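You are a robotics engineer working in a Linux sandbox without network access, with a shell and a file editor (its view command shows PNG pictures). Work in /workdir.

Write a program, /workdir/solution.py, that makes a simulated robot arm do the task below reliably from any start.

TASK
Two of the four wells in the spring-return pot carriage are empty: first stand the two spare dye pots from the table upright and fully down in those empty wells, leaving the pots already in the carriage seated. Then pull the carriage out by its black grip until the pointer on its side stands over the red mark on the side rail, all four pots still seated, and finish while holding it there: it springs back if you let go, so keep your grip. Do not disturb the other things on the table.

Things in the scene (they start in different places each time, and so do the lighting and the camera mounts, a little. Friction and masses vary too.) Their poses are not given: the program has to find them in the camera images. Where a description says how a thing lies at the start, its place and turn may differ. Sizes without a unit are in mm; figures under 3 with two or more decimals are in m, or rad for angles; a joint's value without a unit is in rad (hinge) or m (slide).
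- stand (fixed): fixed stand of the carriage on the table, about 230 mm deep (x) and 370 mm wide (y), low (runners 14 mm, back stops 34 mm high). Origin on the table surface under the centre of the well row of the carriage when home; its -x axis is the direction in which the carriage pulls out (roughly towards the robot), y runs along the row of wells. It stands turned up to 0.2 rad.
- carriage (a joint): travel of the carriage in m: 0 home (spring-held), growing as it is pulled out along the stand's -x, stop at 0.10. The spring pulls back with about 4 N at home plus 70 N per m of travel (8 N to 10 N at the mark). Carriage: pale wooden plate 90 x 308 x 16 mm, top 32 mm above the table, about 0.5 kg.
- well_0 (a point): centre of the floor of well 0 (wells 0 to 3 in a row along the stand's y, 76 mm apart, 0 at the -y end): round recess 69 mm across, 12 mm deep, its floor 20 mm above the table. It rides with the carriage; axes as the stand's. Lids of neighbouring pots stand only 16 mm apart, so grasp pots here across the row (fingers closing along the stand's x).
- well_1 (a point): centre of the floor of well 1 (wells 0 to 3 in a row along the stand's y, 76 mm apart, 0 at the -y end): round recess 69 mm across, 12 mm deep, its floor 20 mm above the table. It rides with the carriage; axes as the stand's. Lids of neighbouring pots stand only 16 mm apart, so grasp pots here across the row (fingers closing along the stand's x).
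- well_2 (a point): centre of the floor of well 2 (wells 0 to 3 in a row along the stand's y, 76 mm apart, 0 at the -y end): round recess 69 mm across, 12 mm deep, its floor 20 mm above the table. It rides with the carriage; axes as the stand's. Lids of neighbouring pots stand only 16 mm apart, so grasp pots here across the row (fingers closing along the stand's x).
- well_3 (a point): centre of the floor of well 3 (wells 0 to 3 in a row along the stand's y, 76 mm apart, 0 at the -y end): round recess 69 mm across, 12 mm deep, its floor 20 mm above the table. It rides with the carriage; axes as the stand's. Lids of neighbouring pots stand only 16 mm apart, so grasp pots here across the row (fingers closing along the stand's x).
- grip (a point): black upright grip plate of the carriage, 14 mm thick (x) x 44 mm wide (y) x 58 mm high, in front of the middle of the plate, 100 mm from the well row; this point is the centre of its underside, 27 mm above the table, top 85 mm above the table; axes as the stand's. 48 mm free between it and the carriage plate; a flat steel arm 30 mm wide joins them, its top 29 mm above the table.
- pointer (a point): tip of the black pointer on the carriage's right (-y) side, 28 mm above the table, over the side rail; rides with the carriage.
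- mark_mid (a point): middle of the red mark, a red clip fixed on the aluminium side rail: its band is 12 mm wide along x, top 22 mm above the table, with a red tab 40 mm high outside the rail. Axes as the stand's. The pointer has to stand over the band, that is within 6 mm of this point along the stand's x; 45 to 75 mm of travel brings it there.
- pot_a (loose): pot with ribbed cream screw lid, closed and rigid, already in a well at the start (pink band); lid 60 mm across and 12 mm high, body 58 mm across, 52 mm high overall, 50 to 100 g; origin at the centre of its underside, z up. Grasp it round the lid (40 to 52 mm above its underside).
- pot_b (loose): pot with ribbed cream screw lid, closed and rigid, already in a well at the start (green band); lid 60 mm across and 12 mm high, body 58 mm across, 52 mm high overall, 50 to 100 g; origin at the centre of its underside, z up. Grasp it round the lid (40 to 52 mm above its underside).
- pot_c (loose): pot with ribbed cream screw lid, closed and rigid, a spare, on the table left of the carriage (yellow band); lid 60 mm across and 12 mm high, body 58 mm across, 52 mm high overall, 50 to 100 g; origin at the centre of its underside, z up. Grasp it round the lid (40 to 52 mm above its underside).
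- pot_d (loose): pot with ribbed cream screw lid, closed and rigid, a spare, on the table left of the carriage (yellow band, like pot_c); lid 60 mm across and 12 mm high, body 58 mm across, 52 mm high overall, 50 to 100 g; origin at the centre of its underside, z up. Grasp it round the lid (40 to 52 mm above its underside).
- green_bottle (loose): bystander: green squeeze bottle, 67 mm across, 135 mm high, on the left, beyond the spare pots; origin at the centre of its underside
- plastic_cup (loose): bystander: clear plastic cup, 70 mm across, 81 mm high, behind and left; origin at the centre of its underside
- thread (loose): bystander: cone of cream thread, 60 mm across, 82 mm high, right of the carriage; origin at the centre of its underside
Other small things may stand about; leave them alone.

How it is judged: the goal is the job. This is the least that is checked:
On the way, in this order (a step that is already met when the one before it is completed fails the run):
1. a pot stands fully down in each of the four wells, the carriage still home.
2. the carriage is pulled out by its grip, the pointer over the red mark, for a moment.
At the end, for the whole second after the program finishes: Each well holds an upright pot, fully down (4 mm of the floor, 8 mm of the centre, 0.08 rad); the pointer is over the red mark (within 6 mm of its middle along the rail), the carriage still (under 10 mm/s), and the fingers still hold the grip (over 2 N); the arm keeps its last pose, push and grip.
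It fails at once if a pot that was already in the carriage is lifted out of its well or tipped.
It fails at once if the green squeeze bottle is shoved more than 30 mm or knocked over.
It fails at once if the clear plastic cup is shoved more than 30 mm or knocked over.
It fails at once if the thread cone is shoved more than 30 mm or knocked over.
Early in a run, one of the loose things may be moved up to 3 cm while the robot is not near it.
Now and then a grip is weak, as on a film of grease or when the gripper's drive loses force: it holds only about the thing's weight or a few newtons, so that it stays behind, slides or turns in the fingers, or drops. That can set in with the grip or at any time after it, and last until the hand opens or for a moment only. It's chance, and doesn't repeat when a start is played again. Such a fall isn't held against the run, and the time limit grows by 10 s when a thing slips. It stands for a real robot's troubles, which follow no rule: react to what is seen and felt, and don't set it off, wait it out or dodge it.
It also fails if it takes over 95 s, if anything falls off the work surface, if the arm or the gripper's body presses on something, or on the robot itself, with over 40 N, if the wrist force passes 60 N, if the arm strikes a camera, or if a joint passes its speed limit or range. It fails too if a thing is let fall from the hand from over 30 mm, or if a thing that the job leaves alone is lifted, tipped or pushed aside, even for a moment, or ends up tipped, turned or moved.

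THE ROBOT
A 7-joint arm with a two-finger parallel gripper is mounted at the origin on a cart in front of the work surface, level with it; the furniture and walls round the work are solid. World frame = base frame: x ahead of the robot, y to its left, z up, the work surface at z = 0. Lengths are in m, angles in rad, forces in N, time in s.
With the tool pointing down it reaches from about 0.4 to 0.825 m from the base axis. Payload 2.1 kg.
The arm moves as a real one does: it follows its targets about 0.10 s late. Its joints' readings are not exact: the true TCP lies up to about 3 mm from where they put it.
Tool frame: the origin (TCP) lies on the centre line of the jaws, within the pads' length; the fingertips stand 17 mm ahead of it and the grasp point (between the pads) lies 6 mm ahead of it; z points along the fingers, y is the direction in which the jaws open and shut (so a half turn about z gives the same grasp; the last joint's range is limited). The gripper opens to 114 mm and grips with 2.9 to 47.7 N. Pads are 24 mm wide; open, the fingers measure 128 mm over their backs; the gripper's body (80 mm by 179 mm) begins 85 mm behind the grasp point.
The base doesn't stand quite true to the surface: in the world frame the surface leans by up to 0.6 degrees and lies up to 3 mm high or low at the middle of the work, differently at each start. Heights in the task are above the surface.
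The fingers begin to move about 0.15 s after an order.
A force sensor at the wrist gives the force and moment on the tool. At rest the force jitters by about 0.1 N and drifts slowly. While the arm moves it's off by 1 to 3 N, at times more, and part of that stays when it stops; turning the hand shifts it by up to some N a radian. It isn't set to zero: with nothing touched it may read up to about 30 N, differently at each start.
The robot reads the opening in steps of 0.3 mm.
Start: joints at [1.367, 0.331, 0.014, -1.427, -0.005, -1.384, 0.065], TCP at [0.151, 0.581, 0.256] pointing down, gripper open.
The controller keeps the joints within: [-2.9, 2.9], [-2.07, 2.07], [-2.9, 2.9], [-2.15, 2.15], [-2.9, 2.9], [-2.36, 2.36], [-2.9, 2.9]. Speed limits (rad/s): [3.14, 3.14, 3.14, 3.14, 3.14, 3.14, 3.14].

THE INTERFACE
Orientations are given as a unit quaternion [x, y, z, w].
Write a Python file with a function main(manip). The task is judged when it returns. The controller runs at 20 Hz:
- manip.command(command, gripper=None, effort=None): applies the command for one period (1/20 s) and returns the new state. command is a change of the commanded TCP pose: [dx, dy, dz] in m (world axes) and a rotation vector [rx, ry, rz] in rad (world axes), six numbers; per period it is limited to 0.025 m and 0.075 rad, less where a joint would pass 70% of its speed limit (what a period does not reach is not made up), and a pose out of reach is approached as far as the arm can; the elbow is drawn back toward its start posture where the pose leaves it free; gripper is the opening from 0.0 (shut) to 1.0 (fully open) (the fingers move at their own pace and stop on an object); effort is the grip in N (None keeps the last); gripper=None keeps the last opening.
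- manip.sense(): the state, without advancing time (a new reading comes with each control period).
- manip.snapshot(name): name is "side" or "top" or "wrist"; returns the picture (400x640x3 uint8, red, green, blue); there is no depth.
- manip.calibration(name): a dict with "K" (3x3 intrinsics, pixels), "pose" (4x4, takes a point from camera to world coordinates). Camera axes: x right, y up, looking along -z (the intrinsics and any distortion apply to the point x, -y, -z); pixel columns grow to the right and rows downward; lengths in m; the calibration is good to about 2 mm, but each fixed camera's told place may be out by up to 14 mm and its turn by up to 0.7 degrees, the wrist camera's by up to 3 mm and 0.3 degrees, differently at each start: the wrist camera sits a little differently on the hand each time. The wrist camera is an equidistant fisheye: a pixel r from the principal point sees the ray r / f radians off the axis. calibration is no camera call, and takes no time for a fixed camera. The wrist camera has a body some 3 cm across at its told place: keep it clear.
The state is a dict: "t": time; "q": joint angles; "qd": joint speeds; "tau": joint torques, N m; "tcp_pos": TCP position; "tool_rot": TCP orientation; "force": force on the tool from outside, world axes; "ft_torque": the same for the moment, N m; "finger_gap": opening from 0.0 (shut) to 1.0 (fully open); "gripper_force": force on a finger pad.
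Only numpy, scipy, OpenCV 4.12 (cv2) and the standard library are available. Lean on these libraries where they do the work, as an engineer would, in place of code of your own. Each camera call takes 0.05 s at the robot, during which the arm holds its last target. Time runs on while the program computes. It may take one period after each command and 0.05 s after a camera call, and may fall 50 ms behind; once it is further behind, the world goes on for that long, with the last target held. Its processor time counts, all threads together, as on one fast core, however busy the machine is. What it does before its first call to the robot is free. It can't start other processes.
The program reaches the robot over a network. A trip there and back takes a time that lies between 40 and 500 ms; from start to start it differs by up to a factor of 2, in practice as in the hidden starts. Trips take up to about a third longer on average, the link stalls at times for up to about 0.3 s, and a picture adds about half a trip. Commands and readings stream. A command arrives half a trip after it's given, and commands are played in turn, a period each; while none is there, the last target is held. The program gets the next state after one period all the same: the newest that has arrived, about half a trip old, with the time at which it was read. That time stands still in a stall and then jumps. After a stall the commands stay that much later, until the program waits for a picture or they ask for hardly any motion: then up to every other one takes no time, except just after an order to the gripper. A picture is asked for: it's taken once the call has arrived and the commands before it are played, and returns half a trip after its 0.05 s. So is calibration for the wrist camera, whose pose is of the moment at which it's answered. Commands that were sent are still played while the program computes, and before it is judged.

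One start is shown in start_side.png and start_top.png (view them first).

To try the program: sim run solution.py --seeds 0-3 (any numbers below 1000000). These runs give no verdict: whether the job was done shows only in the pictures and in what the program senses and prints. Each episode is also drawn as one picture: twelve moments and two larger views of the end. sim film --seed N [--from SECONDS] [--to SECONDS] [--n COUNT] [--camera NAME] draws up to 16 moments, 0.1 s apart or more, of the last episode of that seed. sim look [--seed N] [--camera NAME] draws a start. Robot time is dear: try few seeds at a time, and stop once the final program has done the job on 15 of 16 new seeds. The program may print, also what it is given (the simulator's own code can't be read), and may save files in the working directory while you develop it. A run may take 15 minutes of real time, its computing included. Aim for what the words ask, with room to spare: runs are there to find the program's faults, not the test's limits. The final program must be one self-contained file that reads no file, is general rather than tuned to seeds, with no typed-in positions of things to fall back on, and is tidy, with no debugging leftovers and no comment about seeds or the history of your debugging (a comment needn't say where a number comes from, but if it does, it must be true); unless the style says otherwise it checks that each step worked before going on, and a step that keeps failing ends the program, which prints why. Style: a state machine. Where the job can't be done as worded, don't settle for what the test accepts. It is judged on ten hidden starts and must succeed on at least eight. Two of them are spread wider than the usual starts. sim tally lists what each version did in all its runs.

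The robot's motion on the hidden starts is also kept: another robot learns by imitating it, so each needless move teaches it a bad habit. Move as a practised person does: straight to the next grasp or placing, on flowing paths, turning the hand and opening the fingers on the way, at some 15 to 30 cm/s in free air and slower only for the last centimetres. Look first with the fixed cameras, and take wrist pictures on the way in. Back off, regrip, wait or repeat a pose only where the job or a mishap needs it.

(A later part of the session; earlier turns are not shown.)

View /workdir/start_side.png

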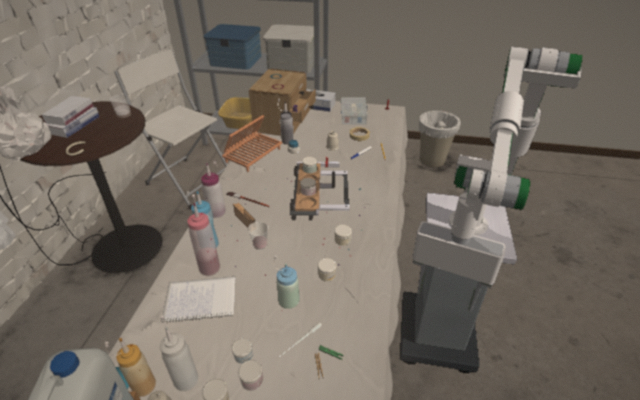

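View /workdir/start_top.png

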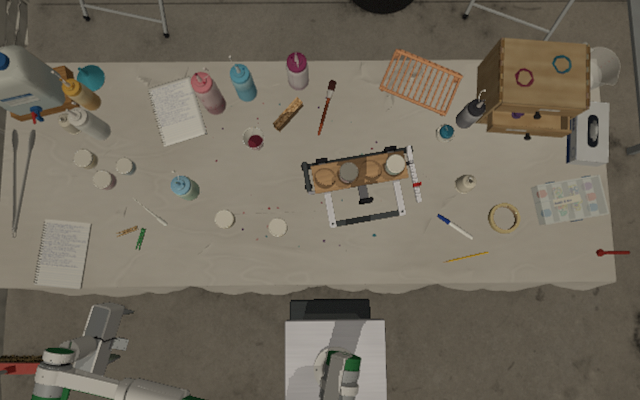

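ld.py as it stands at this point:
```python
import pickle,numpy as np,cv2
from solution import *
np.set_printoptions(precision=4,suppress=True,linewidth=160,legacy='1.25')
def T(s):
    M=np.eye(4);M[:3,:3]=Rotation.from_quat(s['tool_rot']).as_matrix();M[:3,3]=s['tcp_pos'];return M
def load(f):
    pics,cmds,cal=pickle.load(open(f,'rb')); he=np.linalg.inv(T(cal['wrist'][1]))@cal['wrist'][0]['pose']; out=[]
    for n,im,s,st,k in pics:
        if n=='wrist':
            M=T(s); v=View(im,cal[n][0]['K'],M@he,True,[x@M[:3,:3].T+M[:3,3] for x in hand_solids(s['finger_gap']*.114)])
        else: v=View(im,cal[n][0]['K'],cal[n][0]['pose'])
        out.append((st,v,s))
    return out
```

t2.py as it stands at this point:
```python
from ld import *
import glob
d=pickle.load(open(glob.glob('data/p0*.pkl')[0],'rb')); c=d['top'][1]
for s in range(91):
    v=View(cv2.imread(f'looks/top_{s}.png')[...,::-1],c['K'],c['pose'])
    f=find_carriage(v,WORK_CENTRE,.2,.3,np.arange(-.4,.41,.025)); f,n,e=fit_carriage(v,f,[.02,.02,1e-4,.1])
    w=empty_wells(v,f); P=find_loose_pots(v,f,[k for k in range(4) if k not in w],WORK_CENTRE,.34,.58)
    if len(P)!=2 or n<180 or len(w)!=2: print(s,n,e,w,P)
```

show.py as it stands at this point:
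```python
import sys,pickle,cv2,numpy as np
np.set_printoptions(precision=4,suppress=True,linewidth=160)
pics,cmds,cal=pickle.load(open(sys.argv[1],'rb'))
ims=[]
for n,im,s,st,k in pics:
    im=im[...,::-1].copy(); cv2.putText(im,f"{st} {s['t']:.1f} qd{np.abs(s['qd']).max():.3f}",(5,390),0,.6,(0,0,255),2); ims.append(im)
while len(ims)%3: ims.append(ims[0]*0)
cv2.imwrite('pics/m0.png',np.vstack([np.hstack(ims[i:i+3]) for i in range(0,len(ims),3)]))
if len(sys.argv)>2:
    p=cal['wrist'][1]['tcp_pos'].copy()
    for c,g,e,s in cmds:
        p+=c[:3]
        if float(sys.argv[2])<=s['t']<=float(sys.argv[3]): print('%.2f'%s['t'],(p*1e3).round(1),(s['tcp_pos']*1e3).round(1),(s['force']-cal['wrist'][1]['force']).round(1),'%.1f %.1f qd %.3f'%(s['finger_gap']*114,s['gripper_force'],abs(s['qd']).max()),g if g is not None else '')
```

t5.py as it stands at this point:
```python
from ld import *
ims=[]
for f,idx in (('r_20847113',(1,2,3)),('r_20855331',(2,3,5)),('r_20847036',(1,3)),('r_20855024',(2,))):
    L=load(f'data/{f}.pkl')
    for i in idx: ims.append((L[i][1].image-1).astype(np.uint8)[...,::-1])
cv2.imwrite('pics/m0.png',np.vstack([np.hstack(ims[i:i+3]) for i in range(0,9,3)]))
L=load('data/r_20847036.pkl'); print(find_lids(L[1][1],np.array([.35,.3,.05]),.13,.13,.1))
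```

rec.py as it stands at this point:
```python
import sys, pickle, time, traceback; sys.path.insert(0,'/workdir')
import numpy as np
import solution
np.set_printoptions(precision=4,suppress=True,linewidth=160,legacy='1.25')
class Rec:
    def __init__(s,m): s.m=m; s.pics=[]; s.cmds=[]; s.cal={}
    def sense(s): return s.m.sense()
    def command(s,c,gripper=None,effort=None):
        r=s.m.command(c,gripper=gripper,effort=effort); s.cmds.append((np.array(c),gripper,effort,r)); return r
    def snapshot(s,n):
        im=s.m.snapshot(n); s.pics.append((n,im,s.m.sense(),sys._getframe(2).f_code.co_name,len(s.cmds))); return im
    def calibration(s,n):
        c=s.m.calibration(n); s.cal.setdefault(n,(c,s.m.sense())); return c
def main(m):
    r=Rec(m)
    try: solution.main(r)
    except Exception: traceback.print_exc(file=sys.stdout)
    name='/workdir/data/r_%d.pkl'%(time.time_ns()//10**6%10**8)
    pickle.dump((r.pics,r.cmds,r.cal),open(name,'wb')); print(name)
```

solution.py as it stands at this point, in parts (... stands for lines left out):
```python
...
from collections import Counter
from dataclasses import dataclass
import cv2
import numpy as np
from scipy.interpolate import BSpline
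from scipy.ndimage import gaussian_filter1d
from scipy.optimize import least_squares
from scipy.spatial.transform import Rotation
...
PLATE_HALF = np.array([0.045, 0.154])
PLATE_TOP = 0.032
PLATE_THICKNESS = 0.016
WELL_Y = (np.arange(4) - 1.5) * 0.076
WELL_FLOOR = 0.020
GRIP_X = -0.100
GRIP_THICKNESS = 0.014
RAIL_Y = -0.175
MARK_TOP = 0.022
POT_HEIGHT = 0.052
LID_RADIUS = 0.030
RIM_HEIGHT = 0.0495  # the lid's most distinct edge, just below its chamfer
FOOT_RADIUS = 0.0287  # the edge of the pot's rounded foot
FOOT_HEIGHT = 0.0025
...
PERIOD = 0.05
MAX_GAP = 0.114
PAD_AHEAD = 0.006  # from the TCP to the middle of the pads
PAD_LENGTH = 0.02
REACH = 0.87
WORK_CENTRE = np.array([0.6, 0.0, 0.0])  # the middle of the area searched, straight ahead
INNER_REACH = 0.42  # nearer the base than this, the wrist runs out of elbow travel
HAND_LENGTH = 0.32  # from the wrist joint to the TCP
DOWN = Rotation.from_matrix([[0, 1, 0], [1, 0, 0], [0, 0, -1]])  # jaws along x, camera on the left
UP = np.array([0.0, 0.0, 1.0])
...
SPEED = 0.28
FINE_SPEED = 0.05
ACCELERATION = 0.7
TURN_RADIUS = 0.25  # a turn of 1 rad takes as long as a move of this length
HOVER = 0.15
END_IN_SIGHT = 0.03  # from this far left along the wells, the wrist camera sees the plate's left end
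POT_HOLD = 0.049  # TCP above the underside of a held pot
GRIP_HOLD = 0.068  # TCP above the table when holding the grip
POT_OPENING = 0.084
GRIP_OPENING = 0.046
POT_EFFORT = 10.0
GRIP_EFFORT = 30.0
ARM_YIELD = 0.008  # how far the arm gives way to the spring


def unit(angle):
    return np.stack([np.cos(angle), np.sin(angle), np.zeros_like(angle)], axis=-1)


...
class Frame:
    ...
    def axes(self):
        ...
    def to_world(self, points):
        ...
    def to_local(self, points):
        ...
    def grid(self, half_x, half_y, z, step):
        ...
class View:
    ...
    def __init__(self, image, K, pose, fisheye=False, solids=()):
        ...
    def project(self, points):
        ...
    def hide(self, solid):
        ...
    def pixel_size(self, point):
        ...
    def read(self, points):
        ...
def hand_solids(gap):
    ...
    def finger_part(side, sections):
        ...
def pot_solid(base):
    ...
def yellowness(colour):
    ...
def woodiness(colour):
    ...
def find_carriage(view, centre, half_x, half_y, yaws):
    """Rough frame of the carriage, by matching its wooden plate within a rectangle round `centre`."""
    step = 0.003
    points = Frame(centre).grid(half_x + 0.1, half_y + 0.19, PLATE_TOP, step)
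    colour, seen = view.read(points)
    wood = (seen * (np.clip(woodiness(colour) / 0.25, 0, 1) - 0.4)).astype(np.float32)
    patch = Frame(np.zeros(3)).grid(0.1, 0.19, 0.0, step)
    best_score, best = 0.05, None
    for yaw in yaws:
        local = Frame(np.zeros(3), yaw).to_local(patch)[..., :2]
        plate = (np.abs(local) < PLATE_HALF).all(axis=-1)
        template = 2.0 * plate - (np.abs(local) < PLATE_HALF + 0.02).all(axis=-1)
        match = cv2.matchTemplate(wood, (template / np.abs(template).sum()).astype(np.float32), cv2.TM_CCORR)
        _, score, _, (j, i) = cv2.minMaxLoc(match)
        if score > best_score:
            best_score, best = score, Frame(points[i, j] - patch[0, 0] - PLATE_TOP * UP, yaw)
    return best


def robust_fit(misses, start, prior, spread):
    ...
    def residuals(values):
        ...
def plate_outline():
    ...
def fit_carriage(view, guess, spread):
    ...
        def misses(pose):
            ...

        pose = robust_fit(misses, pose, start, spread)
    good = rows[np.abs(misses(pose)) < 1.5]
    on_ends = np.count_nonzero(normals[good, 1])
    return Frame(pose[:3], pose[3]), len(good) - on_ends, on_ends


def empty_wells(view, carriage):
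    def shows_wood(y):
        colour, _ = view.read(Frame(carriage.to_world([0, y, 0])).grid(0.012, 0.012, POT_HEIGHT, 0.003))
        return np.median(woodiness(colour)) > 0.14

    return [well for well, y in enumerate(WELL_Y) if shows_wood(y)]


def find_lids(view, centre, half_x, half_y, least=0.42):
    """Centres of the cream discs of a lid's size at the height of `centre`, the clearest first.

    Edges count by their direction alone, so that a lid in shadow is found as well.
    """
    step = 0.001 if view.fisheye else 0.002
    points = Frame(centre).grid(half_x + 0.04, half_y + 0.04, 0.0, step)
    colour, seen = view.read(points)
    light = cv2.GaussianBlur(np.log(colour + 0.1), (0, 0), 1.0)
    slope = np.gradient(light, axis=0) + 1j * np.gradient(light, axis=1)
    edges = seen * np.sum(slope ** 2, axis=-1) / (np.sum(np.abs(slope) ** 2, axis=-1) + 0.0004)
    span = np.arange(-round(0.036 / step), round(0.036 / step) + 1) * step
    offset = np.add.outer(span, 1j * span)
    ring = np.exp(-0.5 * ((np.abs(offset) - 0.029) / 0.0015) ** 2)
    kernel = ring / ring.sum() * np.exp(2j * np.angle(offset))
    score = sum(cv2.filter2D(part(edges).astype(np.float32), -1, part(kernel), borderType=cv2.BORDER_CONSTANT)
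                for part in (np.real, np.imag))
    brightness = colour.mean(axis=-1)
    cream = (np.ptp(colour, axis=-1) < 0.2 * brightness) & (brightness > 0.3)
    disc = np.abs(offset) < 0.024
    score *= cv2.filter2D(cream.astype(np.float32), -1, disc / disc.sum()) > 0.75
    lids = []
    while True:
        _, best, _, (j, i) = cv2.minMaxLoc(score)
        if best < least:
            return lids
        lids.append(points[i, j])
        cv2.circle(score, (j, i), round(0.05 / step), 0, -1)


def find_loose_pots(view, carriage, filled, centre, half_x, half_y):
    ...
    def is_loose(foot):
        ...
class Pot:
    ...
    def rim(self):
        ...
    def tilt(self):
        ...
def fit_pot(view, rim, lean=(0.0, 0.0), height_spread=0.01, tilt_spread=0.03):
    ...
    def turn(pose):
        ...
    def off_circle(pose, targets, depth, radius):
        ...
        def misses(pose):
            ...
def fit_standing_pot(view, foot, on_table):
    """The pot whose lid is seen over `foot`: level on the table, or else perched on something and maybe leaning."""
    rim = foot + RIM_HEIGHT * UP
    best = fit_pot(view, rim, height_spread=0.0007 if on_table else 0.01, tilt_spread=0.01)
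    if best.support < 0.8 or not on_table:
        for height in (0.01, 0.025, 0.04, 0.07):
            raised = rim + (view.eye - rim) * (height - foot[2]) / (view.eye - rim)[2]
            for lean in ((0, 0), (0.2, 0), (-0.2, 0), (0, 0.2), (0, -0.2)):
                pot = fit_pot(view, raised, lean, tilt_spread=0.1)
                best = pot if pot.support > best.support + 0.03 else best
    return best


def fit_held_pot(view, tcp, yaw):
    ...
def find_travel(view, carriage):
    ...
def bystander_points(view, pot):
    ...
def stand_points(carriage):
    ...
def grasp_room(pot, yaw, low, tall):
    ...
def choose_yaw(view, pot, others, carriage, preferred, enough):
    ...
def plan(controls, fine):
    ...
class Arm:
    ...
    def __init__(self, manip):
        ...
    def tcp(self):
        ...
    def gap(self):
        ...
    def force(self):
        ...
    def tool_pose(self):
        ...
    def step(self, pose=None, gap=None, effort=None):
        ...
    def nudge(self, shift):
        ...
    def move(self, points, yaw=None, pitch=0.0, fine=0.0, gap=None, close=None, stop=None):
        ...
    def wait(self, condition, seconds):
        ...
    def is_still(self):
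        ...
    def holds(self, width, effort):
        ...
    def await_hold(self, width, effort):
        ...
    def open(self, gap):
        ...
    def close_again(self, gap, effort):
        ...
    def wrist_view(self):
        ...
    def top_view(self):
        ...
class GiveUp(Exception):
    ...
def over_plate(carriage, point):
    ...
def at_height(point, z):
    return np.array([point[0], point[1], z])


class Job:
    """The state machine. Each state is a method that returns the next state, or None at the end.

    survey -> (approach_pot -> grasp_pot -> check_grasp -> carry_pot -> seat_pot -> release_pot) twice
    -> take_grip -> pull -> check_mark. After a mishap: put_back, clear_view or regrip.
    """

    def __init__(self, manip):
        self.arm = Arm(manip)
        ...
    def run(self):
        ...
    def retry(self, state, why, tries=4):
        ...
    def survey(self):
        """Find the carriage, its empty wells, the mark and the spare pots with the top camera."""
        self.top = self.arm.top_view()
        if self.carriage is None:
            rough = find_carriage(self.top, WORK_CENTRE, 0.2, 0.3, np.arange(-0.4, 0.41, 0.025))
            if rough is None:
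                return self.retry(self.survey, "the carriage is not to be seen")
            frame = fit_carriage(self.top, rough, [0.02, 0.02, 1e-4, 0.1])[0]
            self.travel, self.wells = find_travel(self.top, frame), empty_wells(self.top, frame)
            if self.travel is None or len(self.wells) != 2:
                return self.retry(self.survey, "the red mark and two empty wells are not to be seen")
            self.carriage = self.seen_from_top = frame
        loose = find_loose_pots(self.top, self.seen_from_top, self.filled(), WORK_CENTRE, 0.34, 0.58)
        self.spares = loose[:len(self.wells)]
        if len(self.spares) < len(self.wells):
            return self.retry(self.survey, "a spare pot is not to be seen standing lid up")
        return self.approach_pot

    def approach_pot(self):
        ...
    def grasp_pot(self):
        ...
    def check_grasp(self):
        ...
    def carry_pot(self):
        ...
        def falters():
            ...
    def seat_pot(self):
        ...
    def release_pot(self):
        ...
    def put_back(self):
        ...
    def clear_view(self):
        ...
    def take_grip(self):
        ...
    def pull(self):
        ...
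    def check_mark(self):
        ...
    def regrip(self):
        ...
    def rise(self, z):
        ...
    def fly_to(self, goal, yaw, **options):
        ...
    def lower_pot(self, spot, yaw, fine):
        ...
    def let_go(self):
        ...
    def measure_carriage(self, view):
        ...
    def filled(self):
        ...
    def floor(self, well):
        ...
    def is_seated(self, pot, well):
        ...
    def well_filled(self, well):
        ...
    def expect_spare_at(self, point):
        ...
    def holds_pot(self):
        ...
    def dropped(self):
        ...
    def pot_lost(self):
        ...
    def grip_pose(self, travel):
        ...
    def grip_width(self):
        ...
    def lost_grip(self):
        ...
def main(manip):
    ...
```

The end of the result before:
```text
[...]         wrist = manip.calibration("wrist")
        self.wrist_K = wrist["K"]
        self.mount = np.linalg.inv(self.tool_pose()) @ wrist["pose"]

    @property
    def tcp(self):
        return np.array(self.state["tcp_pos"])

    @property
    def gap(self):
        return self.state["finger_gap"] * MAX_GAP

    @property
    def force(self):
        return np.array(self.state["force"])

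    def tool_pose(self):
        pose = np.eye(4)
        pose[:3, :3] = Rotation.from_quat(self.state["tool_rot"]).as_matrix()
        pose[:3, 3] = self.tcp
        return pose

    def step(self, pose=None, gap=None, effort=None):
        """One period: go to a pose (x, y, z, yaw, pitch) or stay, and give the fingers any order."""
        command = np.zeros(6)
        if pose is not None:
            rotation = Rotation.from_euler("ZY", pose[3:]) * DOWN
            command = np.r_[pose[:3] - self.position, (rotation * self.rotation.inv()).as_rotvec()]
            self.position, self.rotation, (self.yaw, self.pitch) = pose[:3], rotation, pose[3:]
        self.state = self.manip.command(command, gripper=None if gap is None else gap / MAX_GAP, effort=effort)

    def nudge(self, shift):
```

```bash
cd /workdir; python3 - <<'E'
from ld import *
import glob
t=[]
for f in sorted(glob.glob('data/r_2[01][0-3,7,8]*')):
  for st,v,s in load(f):
    if st=='approach_pot':
        l=find_lids(v,np.r_[s['tcp_pos'][:2],.05],.05,.05)
        if l:
            c,_=v.read(Frame(l[0]).grid(.017,.017,0,.001)); t.append(np.percentile(np.ptp(c,axis=-1)/c.mean(-1),80))
print(np.sort(t)[-10:])
E
sed -i 's/< 0.2 \* brightness/< 0.26 * brightness/' solution.py; python3 t2.py; sim run solution.py --seeds 2000-2005 | cut -c1-150
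```

```text
[0.1426 0.1454 0.1519 0.1528 0.1565 0.1568 0.1621 0.1639 0.1647 0.1689]
52 200 56 [2, 3] [array([0.486, 0.294, 0.   ]), array([0.658, 0.23 , 0.   ]), array([0.436, 0.018, 0.   ])]
58 200 56 [1, 3] [array([0.402, 0.374, 0.   ]), array([0.706, 0.22 , 0.   ]), array([0.448, 0.18 , 0.   ])]
seed 2000: ran (22.98 s, 0.31 s of it while the program computed)
  peaks (forces smoothed over 0.04 s; joint_speed as a share of its limit): {'wrist_N': 11.38, 'joint_speed': 0.23}
  printed:
      0.0 s  survey
      0.3 s  approach_pot
      2.6 s  grasp_pot
      3.8 s  check_grasp
      4.1 s  carry_pot
      6.9 s  seat_pot
      8.2 s  release_pot
      8.8 s  approach_pot
     11.2 s  grasp_pot
     12.7 s  check_grasp
     13.1 s  carry_pot
     16.2 s  seat_pot
     17.5 s  release_pot
     18.1 s  take_grip
     20.1 s  pull
     21.3 s  check_mark
             the pointer is 2.3 mm from the middle of the mark
    Done: four pots seated, and the carriage held with its pointer over the mark.
seed 2001: ran (22.27 s, 0.3 s of it while the program computed)
  peaks (forces smoothed over 0.04 s; joint_speed as a share of its limit): {'wrist_N': 15.01, 'joint_speed': 0.27}
  printed:
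      0.0 s  survey
      0.3 s  approach_pot
      2.9 s  grasp_pot
      4.1 s  check_grasp
      4.3 s  carry_pot
      6.8 s  seat_pot
      8.1 s  release_pot
      8.7 s  approach_pot
     10.6 s  grasp_pot
     11.9 s  check_grasp
     12.2 s  carry_pot
     14.8 s  seat_pot
     16.1 s  release_pot
     16.9 s  take_grip
     18.7 s  pull
     20.0 s  check_mark
             the pointer is not at rest over the mark
     20.7 s  check_mark
             the pointer is 1.2 mm from the middle of the mark
    Done: four pots seated, and the carriage held with its pointer over the mark.
seed 2002: ran (23.09 s, 0.56 s of it while the program computed)
  peaks (forces smoothed over 0.04 s; joint_speed as a share of its limit): {'wrist_N': 10.31, 'joint_speed': 0.24}
  printed:
      0.0 s  survey
      0.3 s  approach_pot
      2.9 s  grasp_pot
      4.2 s  check_grasp
      4.5 s  carry_pot
      7.0 s  seat_pot
      8.3 s  release_pot
      9.1 s  approach_pot
     11.6 s  grasp_pot
     12.8 s  check_grasp
     13.0 s  carry_pot
     15.8 s  seat_pot
     17.2 s  release_pot
     18.1 s  take_grip
     19.8 s  pull
     21.4 s  check_mark
             the pointer is 2.0 mm from the middle of the mark
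    Done: four pots seated, and the carriage held with its pointer over the mark.
seed 2003: ran (21.26 s, 0.32 s of it while the program computed)
  peaks (forces smoothed over 0.04 s; joint_speed as a share of its limit): {'wrist_N': 10.64, 'joint_speed': 0.27}
  printed:
      0.0 s  survey
      0.3 s  approach_pot
      2.9 s  grasp_pot
      4.1 s  check_grasp
      4.5 s  carry_pot
      6.7 s  seat_pot
      8.1 s  release_pot
      8.8 s  approach_pot
     10.7 s  grasp_pot
     11.9 s  check_grasp
     12.3 s  carry_pot
     14.5 s  seat_pot
     15.8 s  release_pot
     16.4 s  take_grip
     18.2 s  pull
     19.6 s  check_mark
             the pointer is 0.9 mm from the middle of the mark
    Done: four pots seated, and the carriage held with its pointer over the mark.
seed 2004: ran (22.15 s, 0.26 s of it while the program computed)
  peaks (forces smoothed over 0.04 s; joint_speed as a share of its limit): {'wrist_N': 10.0, 'joint_speed': 0.3}
  printed:
      0.0 s  survey
      0.5 s  approach_pot
      3.3 s  grasp_pot
      4.5 s  check_grasp
      5.0 s  carry_pot
      7.4 s  seat_pot
      8.8 s  release_pot
      9.5 s  approach_pot
     11.3 s  grasp_pot
     12.6 s  check_grasp
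     12.9 s  carry_pot
     15.4 s  seat_pot
     16.7 s  release_pot
     17.3 s  take_grip
     19.1 s  pull
     20.4 s  check_mark
             the pointer is 1.2 mm from the middle of the mark
    Done: four pots seated, and the carriage held with its pointer over the mark.
seed 2005: ran (23.27 s, 0.26 s of it while the program computed)
  peaks (forces smoothed over 0.04 s; joint_speed as a share of its limit): {'wrist_N': 11.68, 'joint_speed': 0.27}
  printed:
      0.0 s  survey
      0.3 s  approach_pot
      3.0 s  grasp_pot
      4.3 s  check_grasp
      4.6 s  carry_pot
      7.3 s  seat_pot
      8.8 s  release_pot
      9.4 s  approach_pot
     12.0 s  grasp_pot
     13.2 s  check_grasp
     13.5 s  carry_pot
     16.3 s  seat_pot
     17.9 s  release_pot
     18.6 s  take_grip
     20.3 s  pull
     21.6 s  check_mark
             the pointer is 1.9 mm from the middle of the mark
    Done: four pots seated, and the carriage held with its pointer over the mark.
seed 2000 drawn, picture: /workdir/pics/film_30_2000.png
seed 2001 drawn, picture: /workdir/pics/film_30_2001.png
seed 2002 drawn, picture: /workdir/pics/film_30_2002.png
seed 2003 drawn, picture: /workdir/pics/film_30_2003.png
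seed 2004 drawn, picture: /workdir/pics/film_30_2004.png
seed 2005 drawn, picture: /workdir/pics/film_30_2005.png
6 run
```

```bash
cd /workdir; cat > ends.py <<'E'
import sys,glob,cv2,numpy as np
ims=[]
for s in sys.argv[1:]:
    im=cv2.imread(sorted(glob.glob(f'pics/film_*_{s}.png'))[-1]); t=im[675:,600:]
    b,g,r=np.moveaxis(t.astype(int),-1,0); m=(r>140)&(g<70)&(b<70)&(r>2.8*g); m[:170]=0;m[320:]=0;m[:,:320]=0;m[:,450:]=0
    n,l,st,c=cv2.connectedComponentsWithStats(cv2.dilate(m.astype(np.uint8),np.ones((3,3)))); x,y=c[1+st[1:,4].argmax()].astype(int)
    a=cv2.resize(t[y-35:y+35,x-125:x+20],None,fx=4,fy=4,interpolation=cv2.INTER_CUBIC)
    z=cv2.resize(t[y-10:y+10,x-14:x+8],None,fx=14,fy=14,interpolation=cv2.INTER_CUBIC)
    a=np.hstack([a,z]); cv2.putText(a,s,(5,25),0,.8,(0,0,255),2); ims.append(a)
if len(ims)%2: ims.append(ims[0]*0)
cv2.imwrite('pics/m0.png',np.vstack([np.hstack(ims[i:i+2]) for i in range(0,len(ims),2)]))
E
python3 ends.py 2000 2001 2002 2003 2004 2005
```

View /workdir/pics/m0.png

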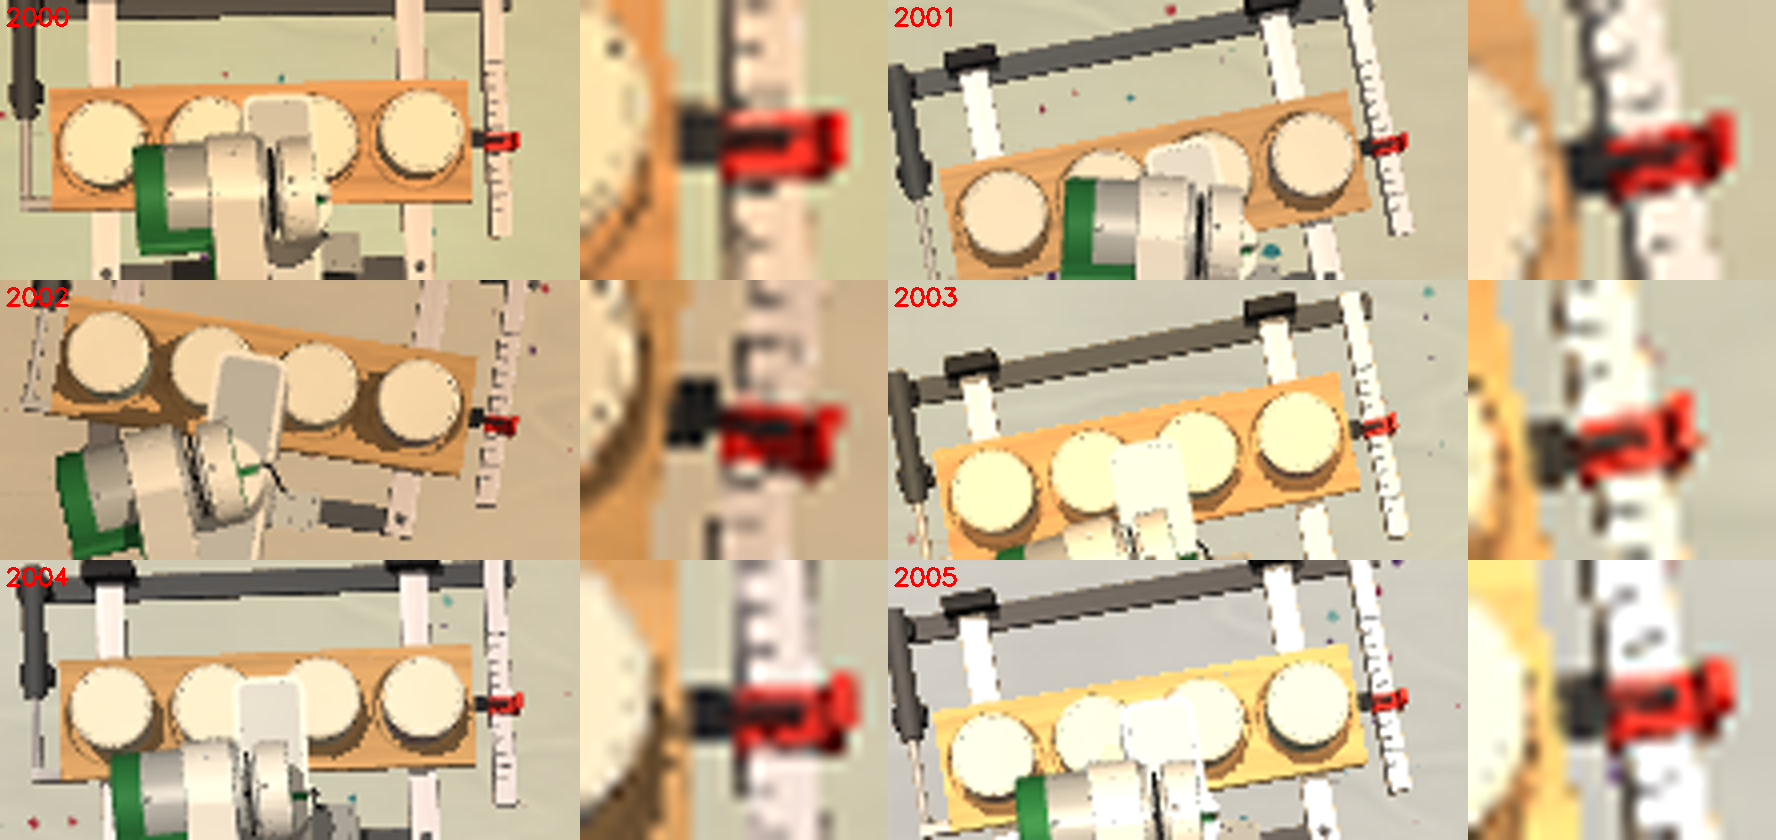

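```bash
cd /workdir; F='^ +[0-9.]+ s  |printed|drawn'; sim run solution.py --seeds 2006-2010 > r1.txt; grep -Ev "$F" r1.txt | cut -c1-150
```

```text
seed 2006: ran (24.51 s, 0.3 s of it while the program computed)
  peaks (forces smoothed over 0.04 s; joint_speed as a share of its limit): {'wrist_N': 11.04, 'joint_speed': 0.26}
             the pointer is 1.4 mm from the middle of the mark
    Done: four pots seated, and the carriage held with its pointer over the mark.
seed 2007: ran (26.33 s, 0.31 s of it while the program computed)
  peaks (forces smoothed over 0.04 s; joint_speed as a share of its limit): {'wrist_N': 20.61, 'joint_speed': 0.25}
             the pointer is not at rest over the mark
             the pointer is 0.7 mm from the middle of the mark
    Done: four pots seated, and the carriage held with its pointer over the mark.
seed 2008: ran (23.48 s, 0.28 s of it while the program computed)
  peaks (forces smoothed over 0.04 s; joint_speed as a share of its limit): {'wrist_N': 10.25, 'joint_speed': 0.19}
             the pointer is 3.4 mm from the middle of the mark
    Done: four pots seated, and the carriage held with its pointer over the mark.
seed 2009: ran (24.82 s, 0.32 s of it while the program computed)
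  peaks (forces smoothed over 0.04 s; joint_speed as a share of its limit): {'wrist_N': 15.38, 'joint_speed': 0.26}
             the pointer is not at rest over the mark
             the pointer is 1.1 mm from the middle of the mark
    Done: four pots seated, and the carriage held with its pointer over the mark.
seed 2010: ran (25.58 s, 0.26 s of it while the program computed)
  peaks (forces smoothed over 0.04 s; joint_speed as a share of its limit): {'wrist_N': 9.35, 'joint_speed': 0.33}
             the wrist camera does not find the carriage
             the pointer is 0.6 mm from the middle of the mark
    Done: four pots seated, and the carriage held with its pointer over the mark.
5 run
```

```bash
cd /workdir; sed -i 's/< 0.2 \* brightness/< 0.26 * brightness/' dbg_solution.py; sed -i 's/^import solution$/import dbg_solution as solution/' rec.py; grep -A22 "seed 2010: ran" r1.txt | head -14; sim run rec.py --seeds 2010 | cut -c1-170 | tee r2.txt; python3 show.py $(grep -o 'data/r_.*pkl' r2.txt)
```

View /workdir/pics/m0.png

```text
seed 2010: ran (25.58 s, 0.26 s of it while the program computed)
  peaks (forces smoothed over 0.04 s; joint_speed as a share of its limit): {'wrist_N': 9.35, 'joint_speed': 0.33}
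  printed:
      0.0 s  survey
      0.3 s  approach_pot
      2.9 s  grasp_pot
      4.1 s  check_grasp
      4.3 s  carry_pot
             the wrist camera does not find the carriage
      7.2 s  carry_pot
      7.8 s  seat_pot
      9.7 s  release_pot
     10.4 s  approach_pot
     13.1 s  grasp_pot
seed 2010: ran (29.97 s, 0.35 s of it while the program computed)
  peaks (forces smoothed over 0.04 s; joint_speed as a share of its limit): {'wrist_N': 9.69, 'joint_speed': 0.33}
  printed:
      0.0 s  survey
      0.3 s  approach_pot
    DBG [0.394 0.286 0.   ] Pot(foot=array([ 0.4115,  0.2726, -0.0016]), axis=array([-0.0032,  0.005 ,  1.    ]), support=0.9801324503311258) -0.10814528591202156
      2.9 s  grasp_pot
      4.1 s  check_grasp
      4.3 s  carry_pot
    DBG [  0.3646   0.9384 -51.0184] [-0.0083 -0.0406  0.9991] 0.9583333333333334 None
    DBG Frame(origin=array([ 0.6436, -0.1079, -0.0009]), yaw=-0.09302299416541528) 118 0
             the wrist camera does not find the carriage
      7.2 s  carry_pot
    DBG [  0.0736   0.8987 -51.0211] [-0.0036 -0.0406  0.9992] 0.9663865546218487 None
    DBG Frame(origin=array([ 0.6409, -0.1323, -0.0008]), yaw=-0.09528721504122807) 113 28
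      7.8 s  seat_pot
    DBG [-0.5862 -0.7021 -1.5956] 3.4117832789152933 13
      9.8 s  release_pot
    DBG seated? [-0.7446 -2.2195 -0.0646] [-0.0027 -0.0072  1.    ] 0.9683544303797469
     10.5 s  approach_pot
    DBG [ 0.6003  0.3016 -0.0008] Pot(foot=array([ 0.5812,  0.2883, -0.0014]), axis=array([-0.0022,  0.0066,  1.    ]), support=0.9647887323943662) -0.09528721504122807
     13.2 s  grasp_pot
     14.4 s  check_grasp
     14.9 s  carry_pot
             the grip on the pot is weak
     15.3 s  put_back
    DBG [ 1.9625 -0.0529 -0.1826] 0.3464809427261488 6
     16.5 s  approach_pot
    DBG [ 0.5812  0.2883 -0.0008] Pot(foot=array([ 0.581 ,  0.2873, -0.0014]), axis=array([-0.0017,  0.0034,  1.    ]), support=0.9852941176470589) -0.09528721504122807
     18.1 s  grasp_pot
     19.3 s  check_grasp
     19.5 s  carry_pot
    DBG [  0.3987  -1.1832 -49.4971] [-0.0054  0.0071  1.    ] 0.9130434782608695 None
    DBG Frame(origin=array([ 0.6401, -0.1322, -0.0013]), yaw=-0.09366455742536157) 128 0
     22.9 s  seat_pot
    DBG [-0.0265 -0.9378 -2.2143] 3.481261676395712 7
     24.4 s  release_pot
    DBG seated? [-0.1688 -0.3324 -0.8622] [-0.0046  0.0043  1.    ] 0.875
     25.0 s  take_grip
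     27.0 s  pull
     28.3 s  check_mark
    DBG 0.0005281325381183748 -0.0005236535154148209 155 0.0 0.014070776818742295 0.014
             the pointer is 0.5 mm from the middle of the mark
    Done: four pots seated, and the carriage held with its pointer over the mark.
    /workdir/data/r_22027600.pkl
seed 2010 drawn, picture: /workdir/pics/film_36_2010.png
1 run
```

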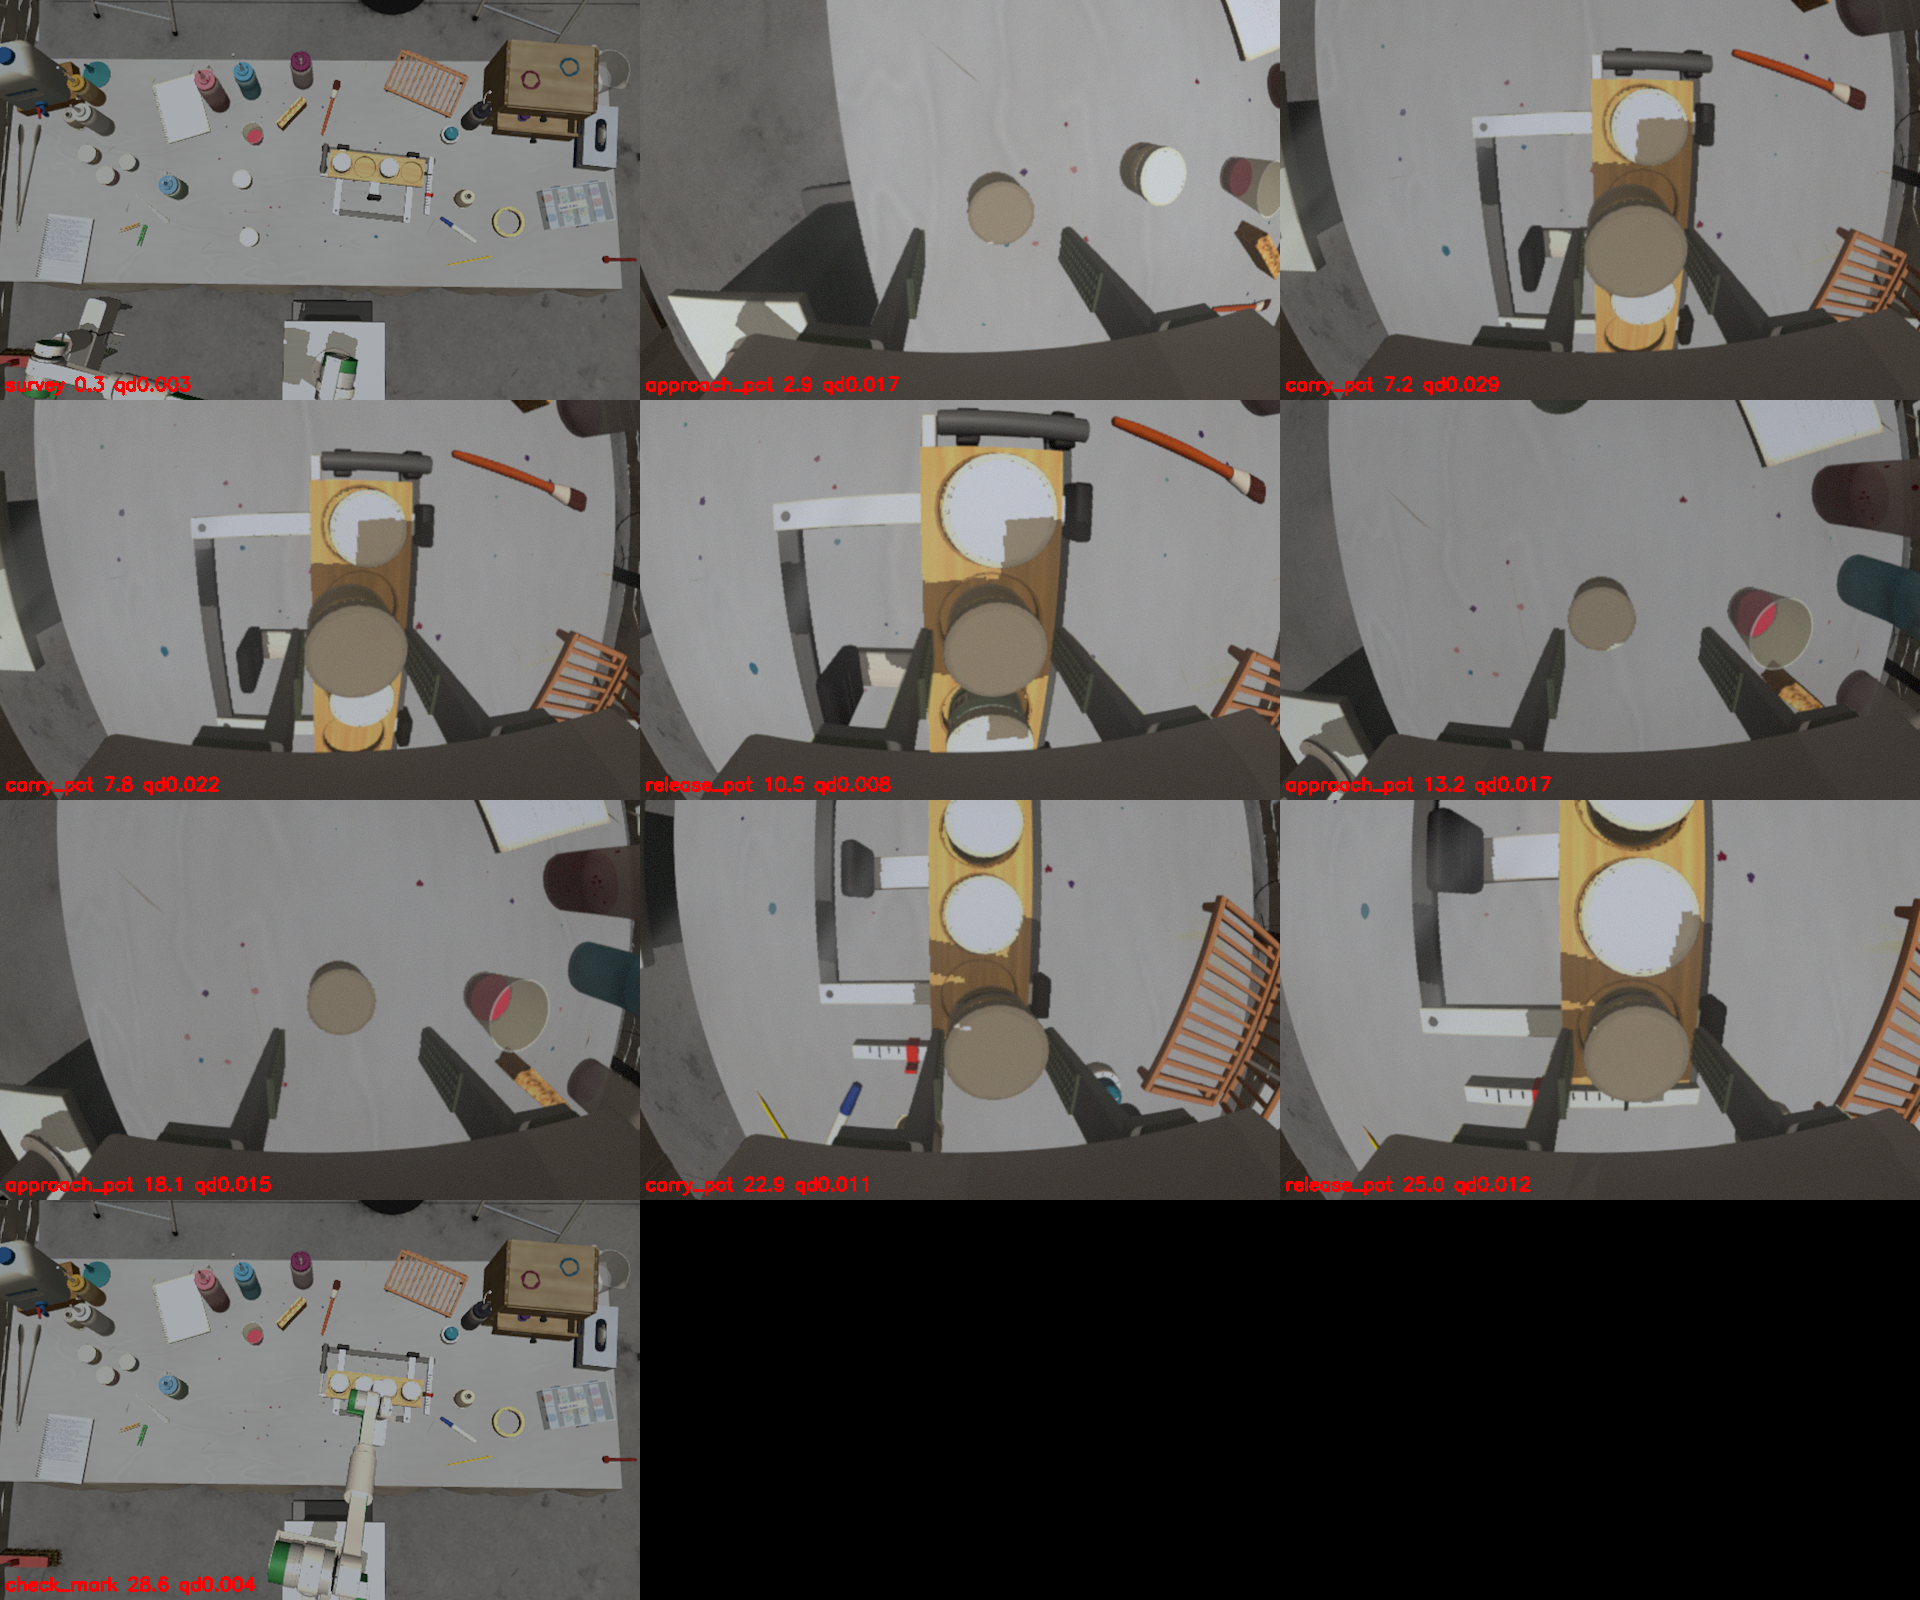

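```bash
cd /workdir; cat > t9.py <<'E'
from ld import *
L=load('data/r_22027600.pkl'); v=L[0][1]
top=fit_carriage(v,find_carriage(v,WORK_CENTRE,.2,.3,np.arange(-.4,.41,.025)),[.02,.02,1e-4,.1])[0]; print(top)
out=[]
for i in (2,3):
    st,v,s=L[i]; p=fit_held_pot(v,s['tcp_pos'],top.yaw); v.hide(pot_solid(p.foot)); r=find_carriage(v,top.origin,.045,.045,[top.yaw]); print(r,v.cloth)
    c,seen=v.read(r.grid(.1,.22,.032,.0006)); out.append(np.hstack([np.clip(c*130,0,255)[...,::-1]*(.6+.4*seen[...,None]),cv2.applyColorMap(np.clip(woodiness(c)*500,0,255).astype(np.uint8),cv2.COLORMAP_JET)]))
cv2.imwrite('pics/m0.png',np.vstack(out).astype(np.uint8))
for i in (1,5,6):
    st,v,s=L[i]; l=find_lids(v,np.r_[s['tcp_pos'][:2],.05],.05,.05); c,_=v.read(Frame(l[0]).grid(.017,.017,0,.001)); print(np.percentile(np.ptp(c,axis=-1)/c.mean(-1),80))
E
python3 t9.py
```

View /workdir/pics/m0.png

```text
Frame(origin=array([ 0.6226, -0.1198, -0.    ]), yaw=-0.10814528591202156)
Frame(origin=array([ 0.6436, -0.1078, -0.    ]), yaw=-0.10814528591202156) [146.6978 146.208  146.207 ]
Frame(origin=array([ 0.6406, -0.1318, -0.    ]), yaw=-0.10814528591202156) [146.5605 146.3564 146.1401]
0.2231194
0.22742227
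0.22774427
```

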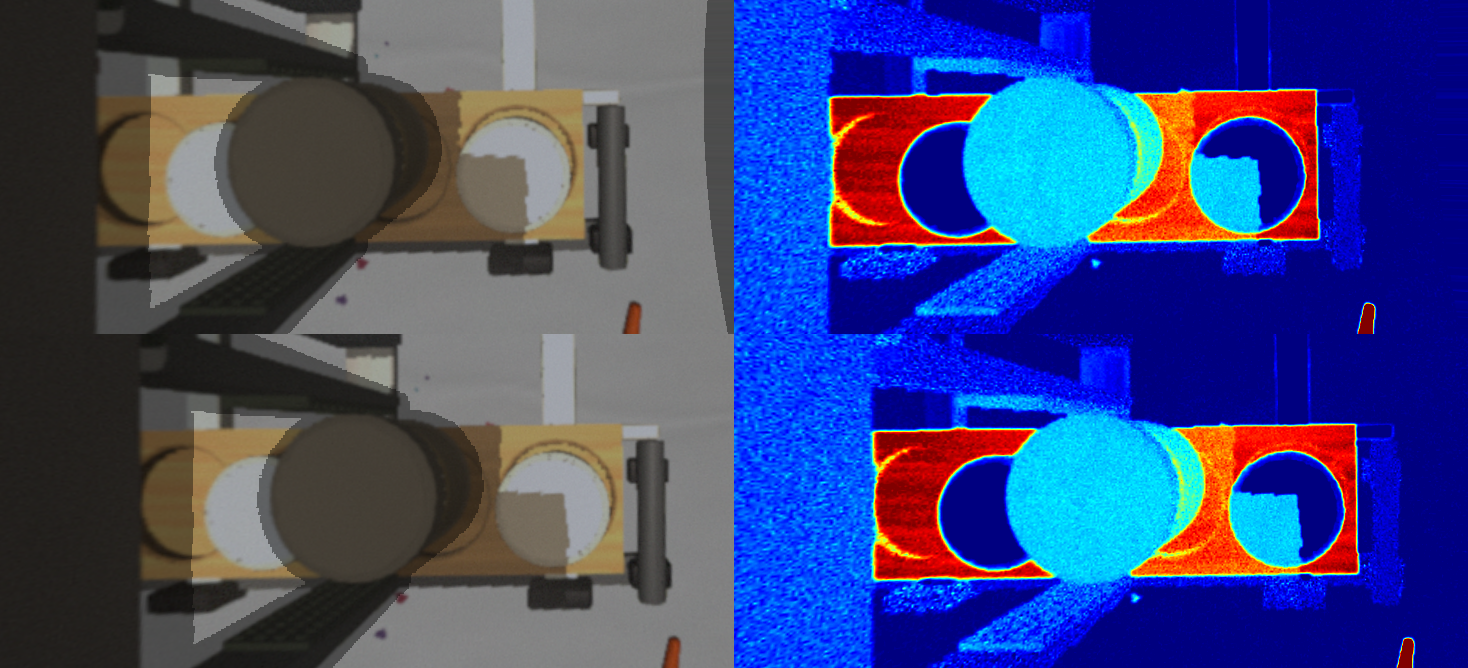

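```bash
cd /workdir; python3 - <<'E'
s=open('solution.py').read()
def sub(a,b):
    global s
    assert s.count(a)==1,a
    s=s.replace(a,b)
i=s.index('    wood = (seen * (np.clip'); j=s.index('        _, score, _, (j, i) = cv2.minMaxLoc(match)')
s=s[:i]+'''    wood = (seen * np.clip((woodiness(colour) - 0.1) / 0.12, 0, 1)).astype(np.float32)
    other = seen - wood
    patch = Frame(np.zeros(3)).grid(0.1, 0.19, 0.0, step)
    best_score, best = 0.08, None
    for yaw in yaws:
        local = np.abs(Frame(np.zeros(3), yaw).to_local(patch)[..., :2])
        plate, bordered = ((local < PLATE_HALF + border).all(axis=-1).astype(np.float32) for border in (0, 0.02))
        match = (cv2.matchTemplate(wood, plate - 2 * (bordered - plate), cv2.TM_CCORR)
                 - 0.5 * cv2.matchTemplate(other, plate, cv2.TM_CCORR)) / plate.sum()
'''+s[j:]
i=s.index('def empty_wells'); j=s.index('def find_lids')
s=s[:i]+'''def empty_wells(view, carriage):
    """The two wells that show wood rather than a lid, or None if they do not stand out from the others."""
    patches = [Frame(carriage.to_world([0, y, 0])).grid(0.012, 0.012, POT_HEIGHT, 0.003) for y in WELL_Y]
    wood = np.array([np.median(woodiness(view.read(patch)[0])) for patch in patches])
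    order = np.argsort(wood)
    return sorted(order[2:].tolist()) if wood[order[2]] - wood[order[1]] > 0.06 else None


'''+s[j:]
sub("or len(self.wells) != 2:","or self.wells is None:")
sub("< 0.26 * brightness","< 0.33 * brightness")
sub("ARM_YIELD = 0.008","ARM_YIELD = 0.009")
open('solution.py','w').write(s)
E
cat > t10.py <<'E'
from ld import *
import glob,solution,inspect,time
exec(inspect.getsource(find_carriage).replace('return best\n','return best,best_score\n'))
rng=np.random.default_rng(0)
for f in sorted(glob.glob('data/r_*')):
    L=load(f); v=L[0][1]; t=time.process_time(); r,sc=find_carriage(v,WORK_CENTRE,.2,.3,np.arange(-.4,.41,.025)); t=time.process_time()-t
    top=fit_carriage(v,r,[.02,.02,1e-4,.1])[0]; o='%s top %.2f %.2fs'%(f[7:],sc,t)
    for st,v,s in [l for l in L if l[0]=='carry_pot'][:1]:
        p=fit_held_pot(v,s['tcp_pos'],top.yaw); v.hide(pot_solid(p.foot)); E=[]
        for k in range(8):
            r,sc=find_carriage(v,top.origin+np.r_[rng.uniform(-.012,.012,2),0],.045,.045,[top.yaw+rng.uniform(-.015,.015)]); c,a,b=fit_carriage(v,r,[.01,.01,.005,.03]); E.append([*np.abs(r.origin-c.origin)[:2]*1e3,-a,-b,-sc,*c.origin*1e3])
        E=np.array(E); o+=' | '+str(E[:,:5].max(0).round(2))+str(np.ptp(E[:,5:],axis=0).round(1))
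    print(o)
E
python3 t10.py; python3 t2.py; python3 t7.py | grep -c "NO LID"
```

```text
20710039.pkl top 0.55 0.08s | [   3.25    5.16 -101.    -28.     -0.19][0.  0.  0.1]
20847036.pkl top 0.55 0.08s
52 200 56 [2, 3] [array([0.486, 0.294, 0.   ]), array([0.658, 0.23 , 0.   ]), array([0.436, 0.018, 0.   ])]
58 200 56 [1, 3] [array([0.402, 0.374, 0.   ]), array([0.706, 0.22 , 0.   ]), array([0.448, 0.18 , 0.   ])]
78 200 52 [1, 2] [array([0.408, 0.316, 0.   ]), array([0.572, 0.384, 0.   ]), array([0.578, 0.082, 0.   ]), array([0.586, 0.008, 0.   ])]
0
Traceback (most recent call last):
  File "/workdir/t10.py", line 11, in <module>
    r,sc=find_carriage(v,top.origin+np.r_[rng.uniform(-.012,.012,2),0],.045,.045,[top.yaw+rng.uniform(-.015,.015)]); c,a,b=fit_carriage(v,r,[.01,.01,.005,.03]); E.append([*np.abs(r.origin-c.origin)[:2]*1e3,-a,-b,-sc,*c.origin*1e3])
                                                                                                                           ~~~~~~~~~~~~^^^^^^^^^^^^^^^^^^^^^^^^
  File "/workdir/solution.py", line 201, in fit_carriage
    pixel = view.pixel_size(guess.origin)
                            ^^^^^^^^^^^^
AttributeError: 'NoneType' object has no attribute 'origin'
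Traceback (most recent call last):
  File "/workdir/t7.py", line 25, in <module>
    r=find_carriage(v,top.origin,.045,.045,[top.yaw]); car,a,b=fit_carriage(v,r,[.01,.01,.005,.03]); print(' rough',r.origin)
                                                               ~~~~~~~~~~~~^^^^^^^^^^^^^^^^^^^^^^^^
  File "/workdir/solution.py", line 201, in fit_carriage
    pixel = view.pixel_size(guess.origin)
                            ^^^^^^^^^^^^
AttributeError: 'NoneType' object has no attribute 'origin'
```

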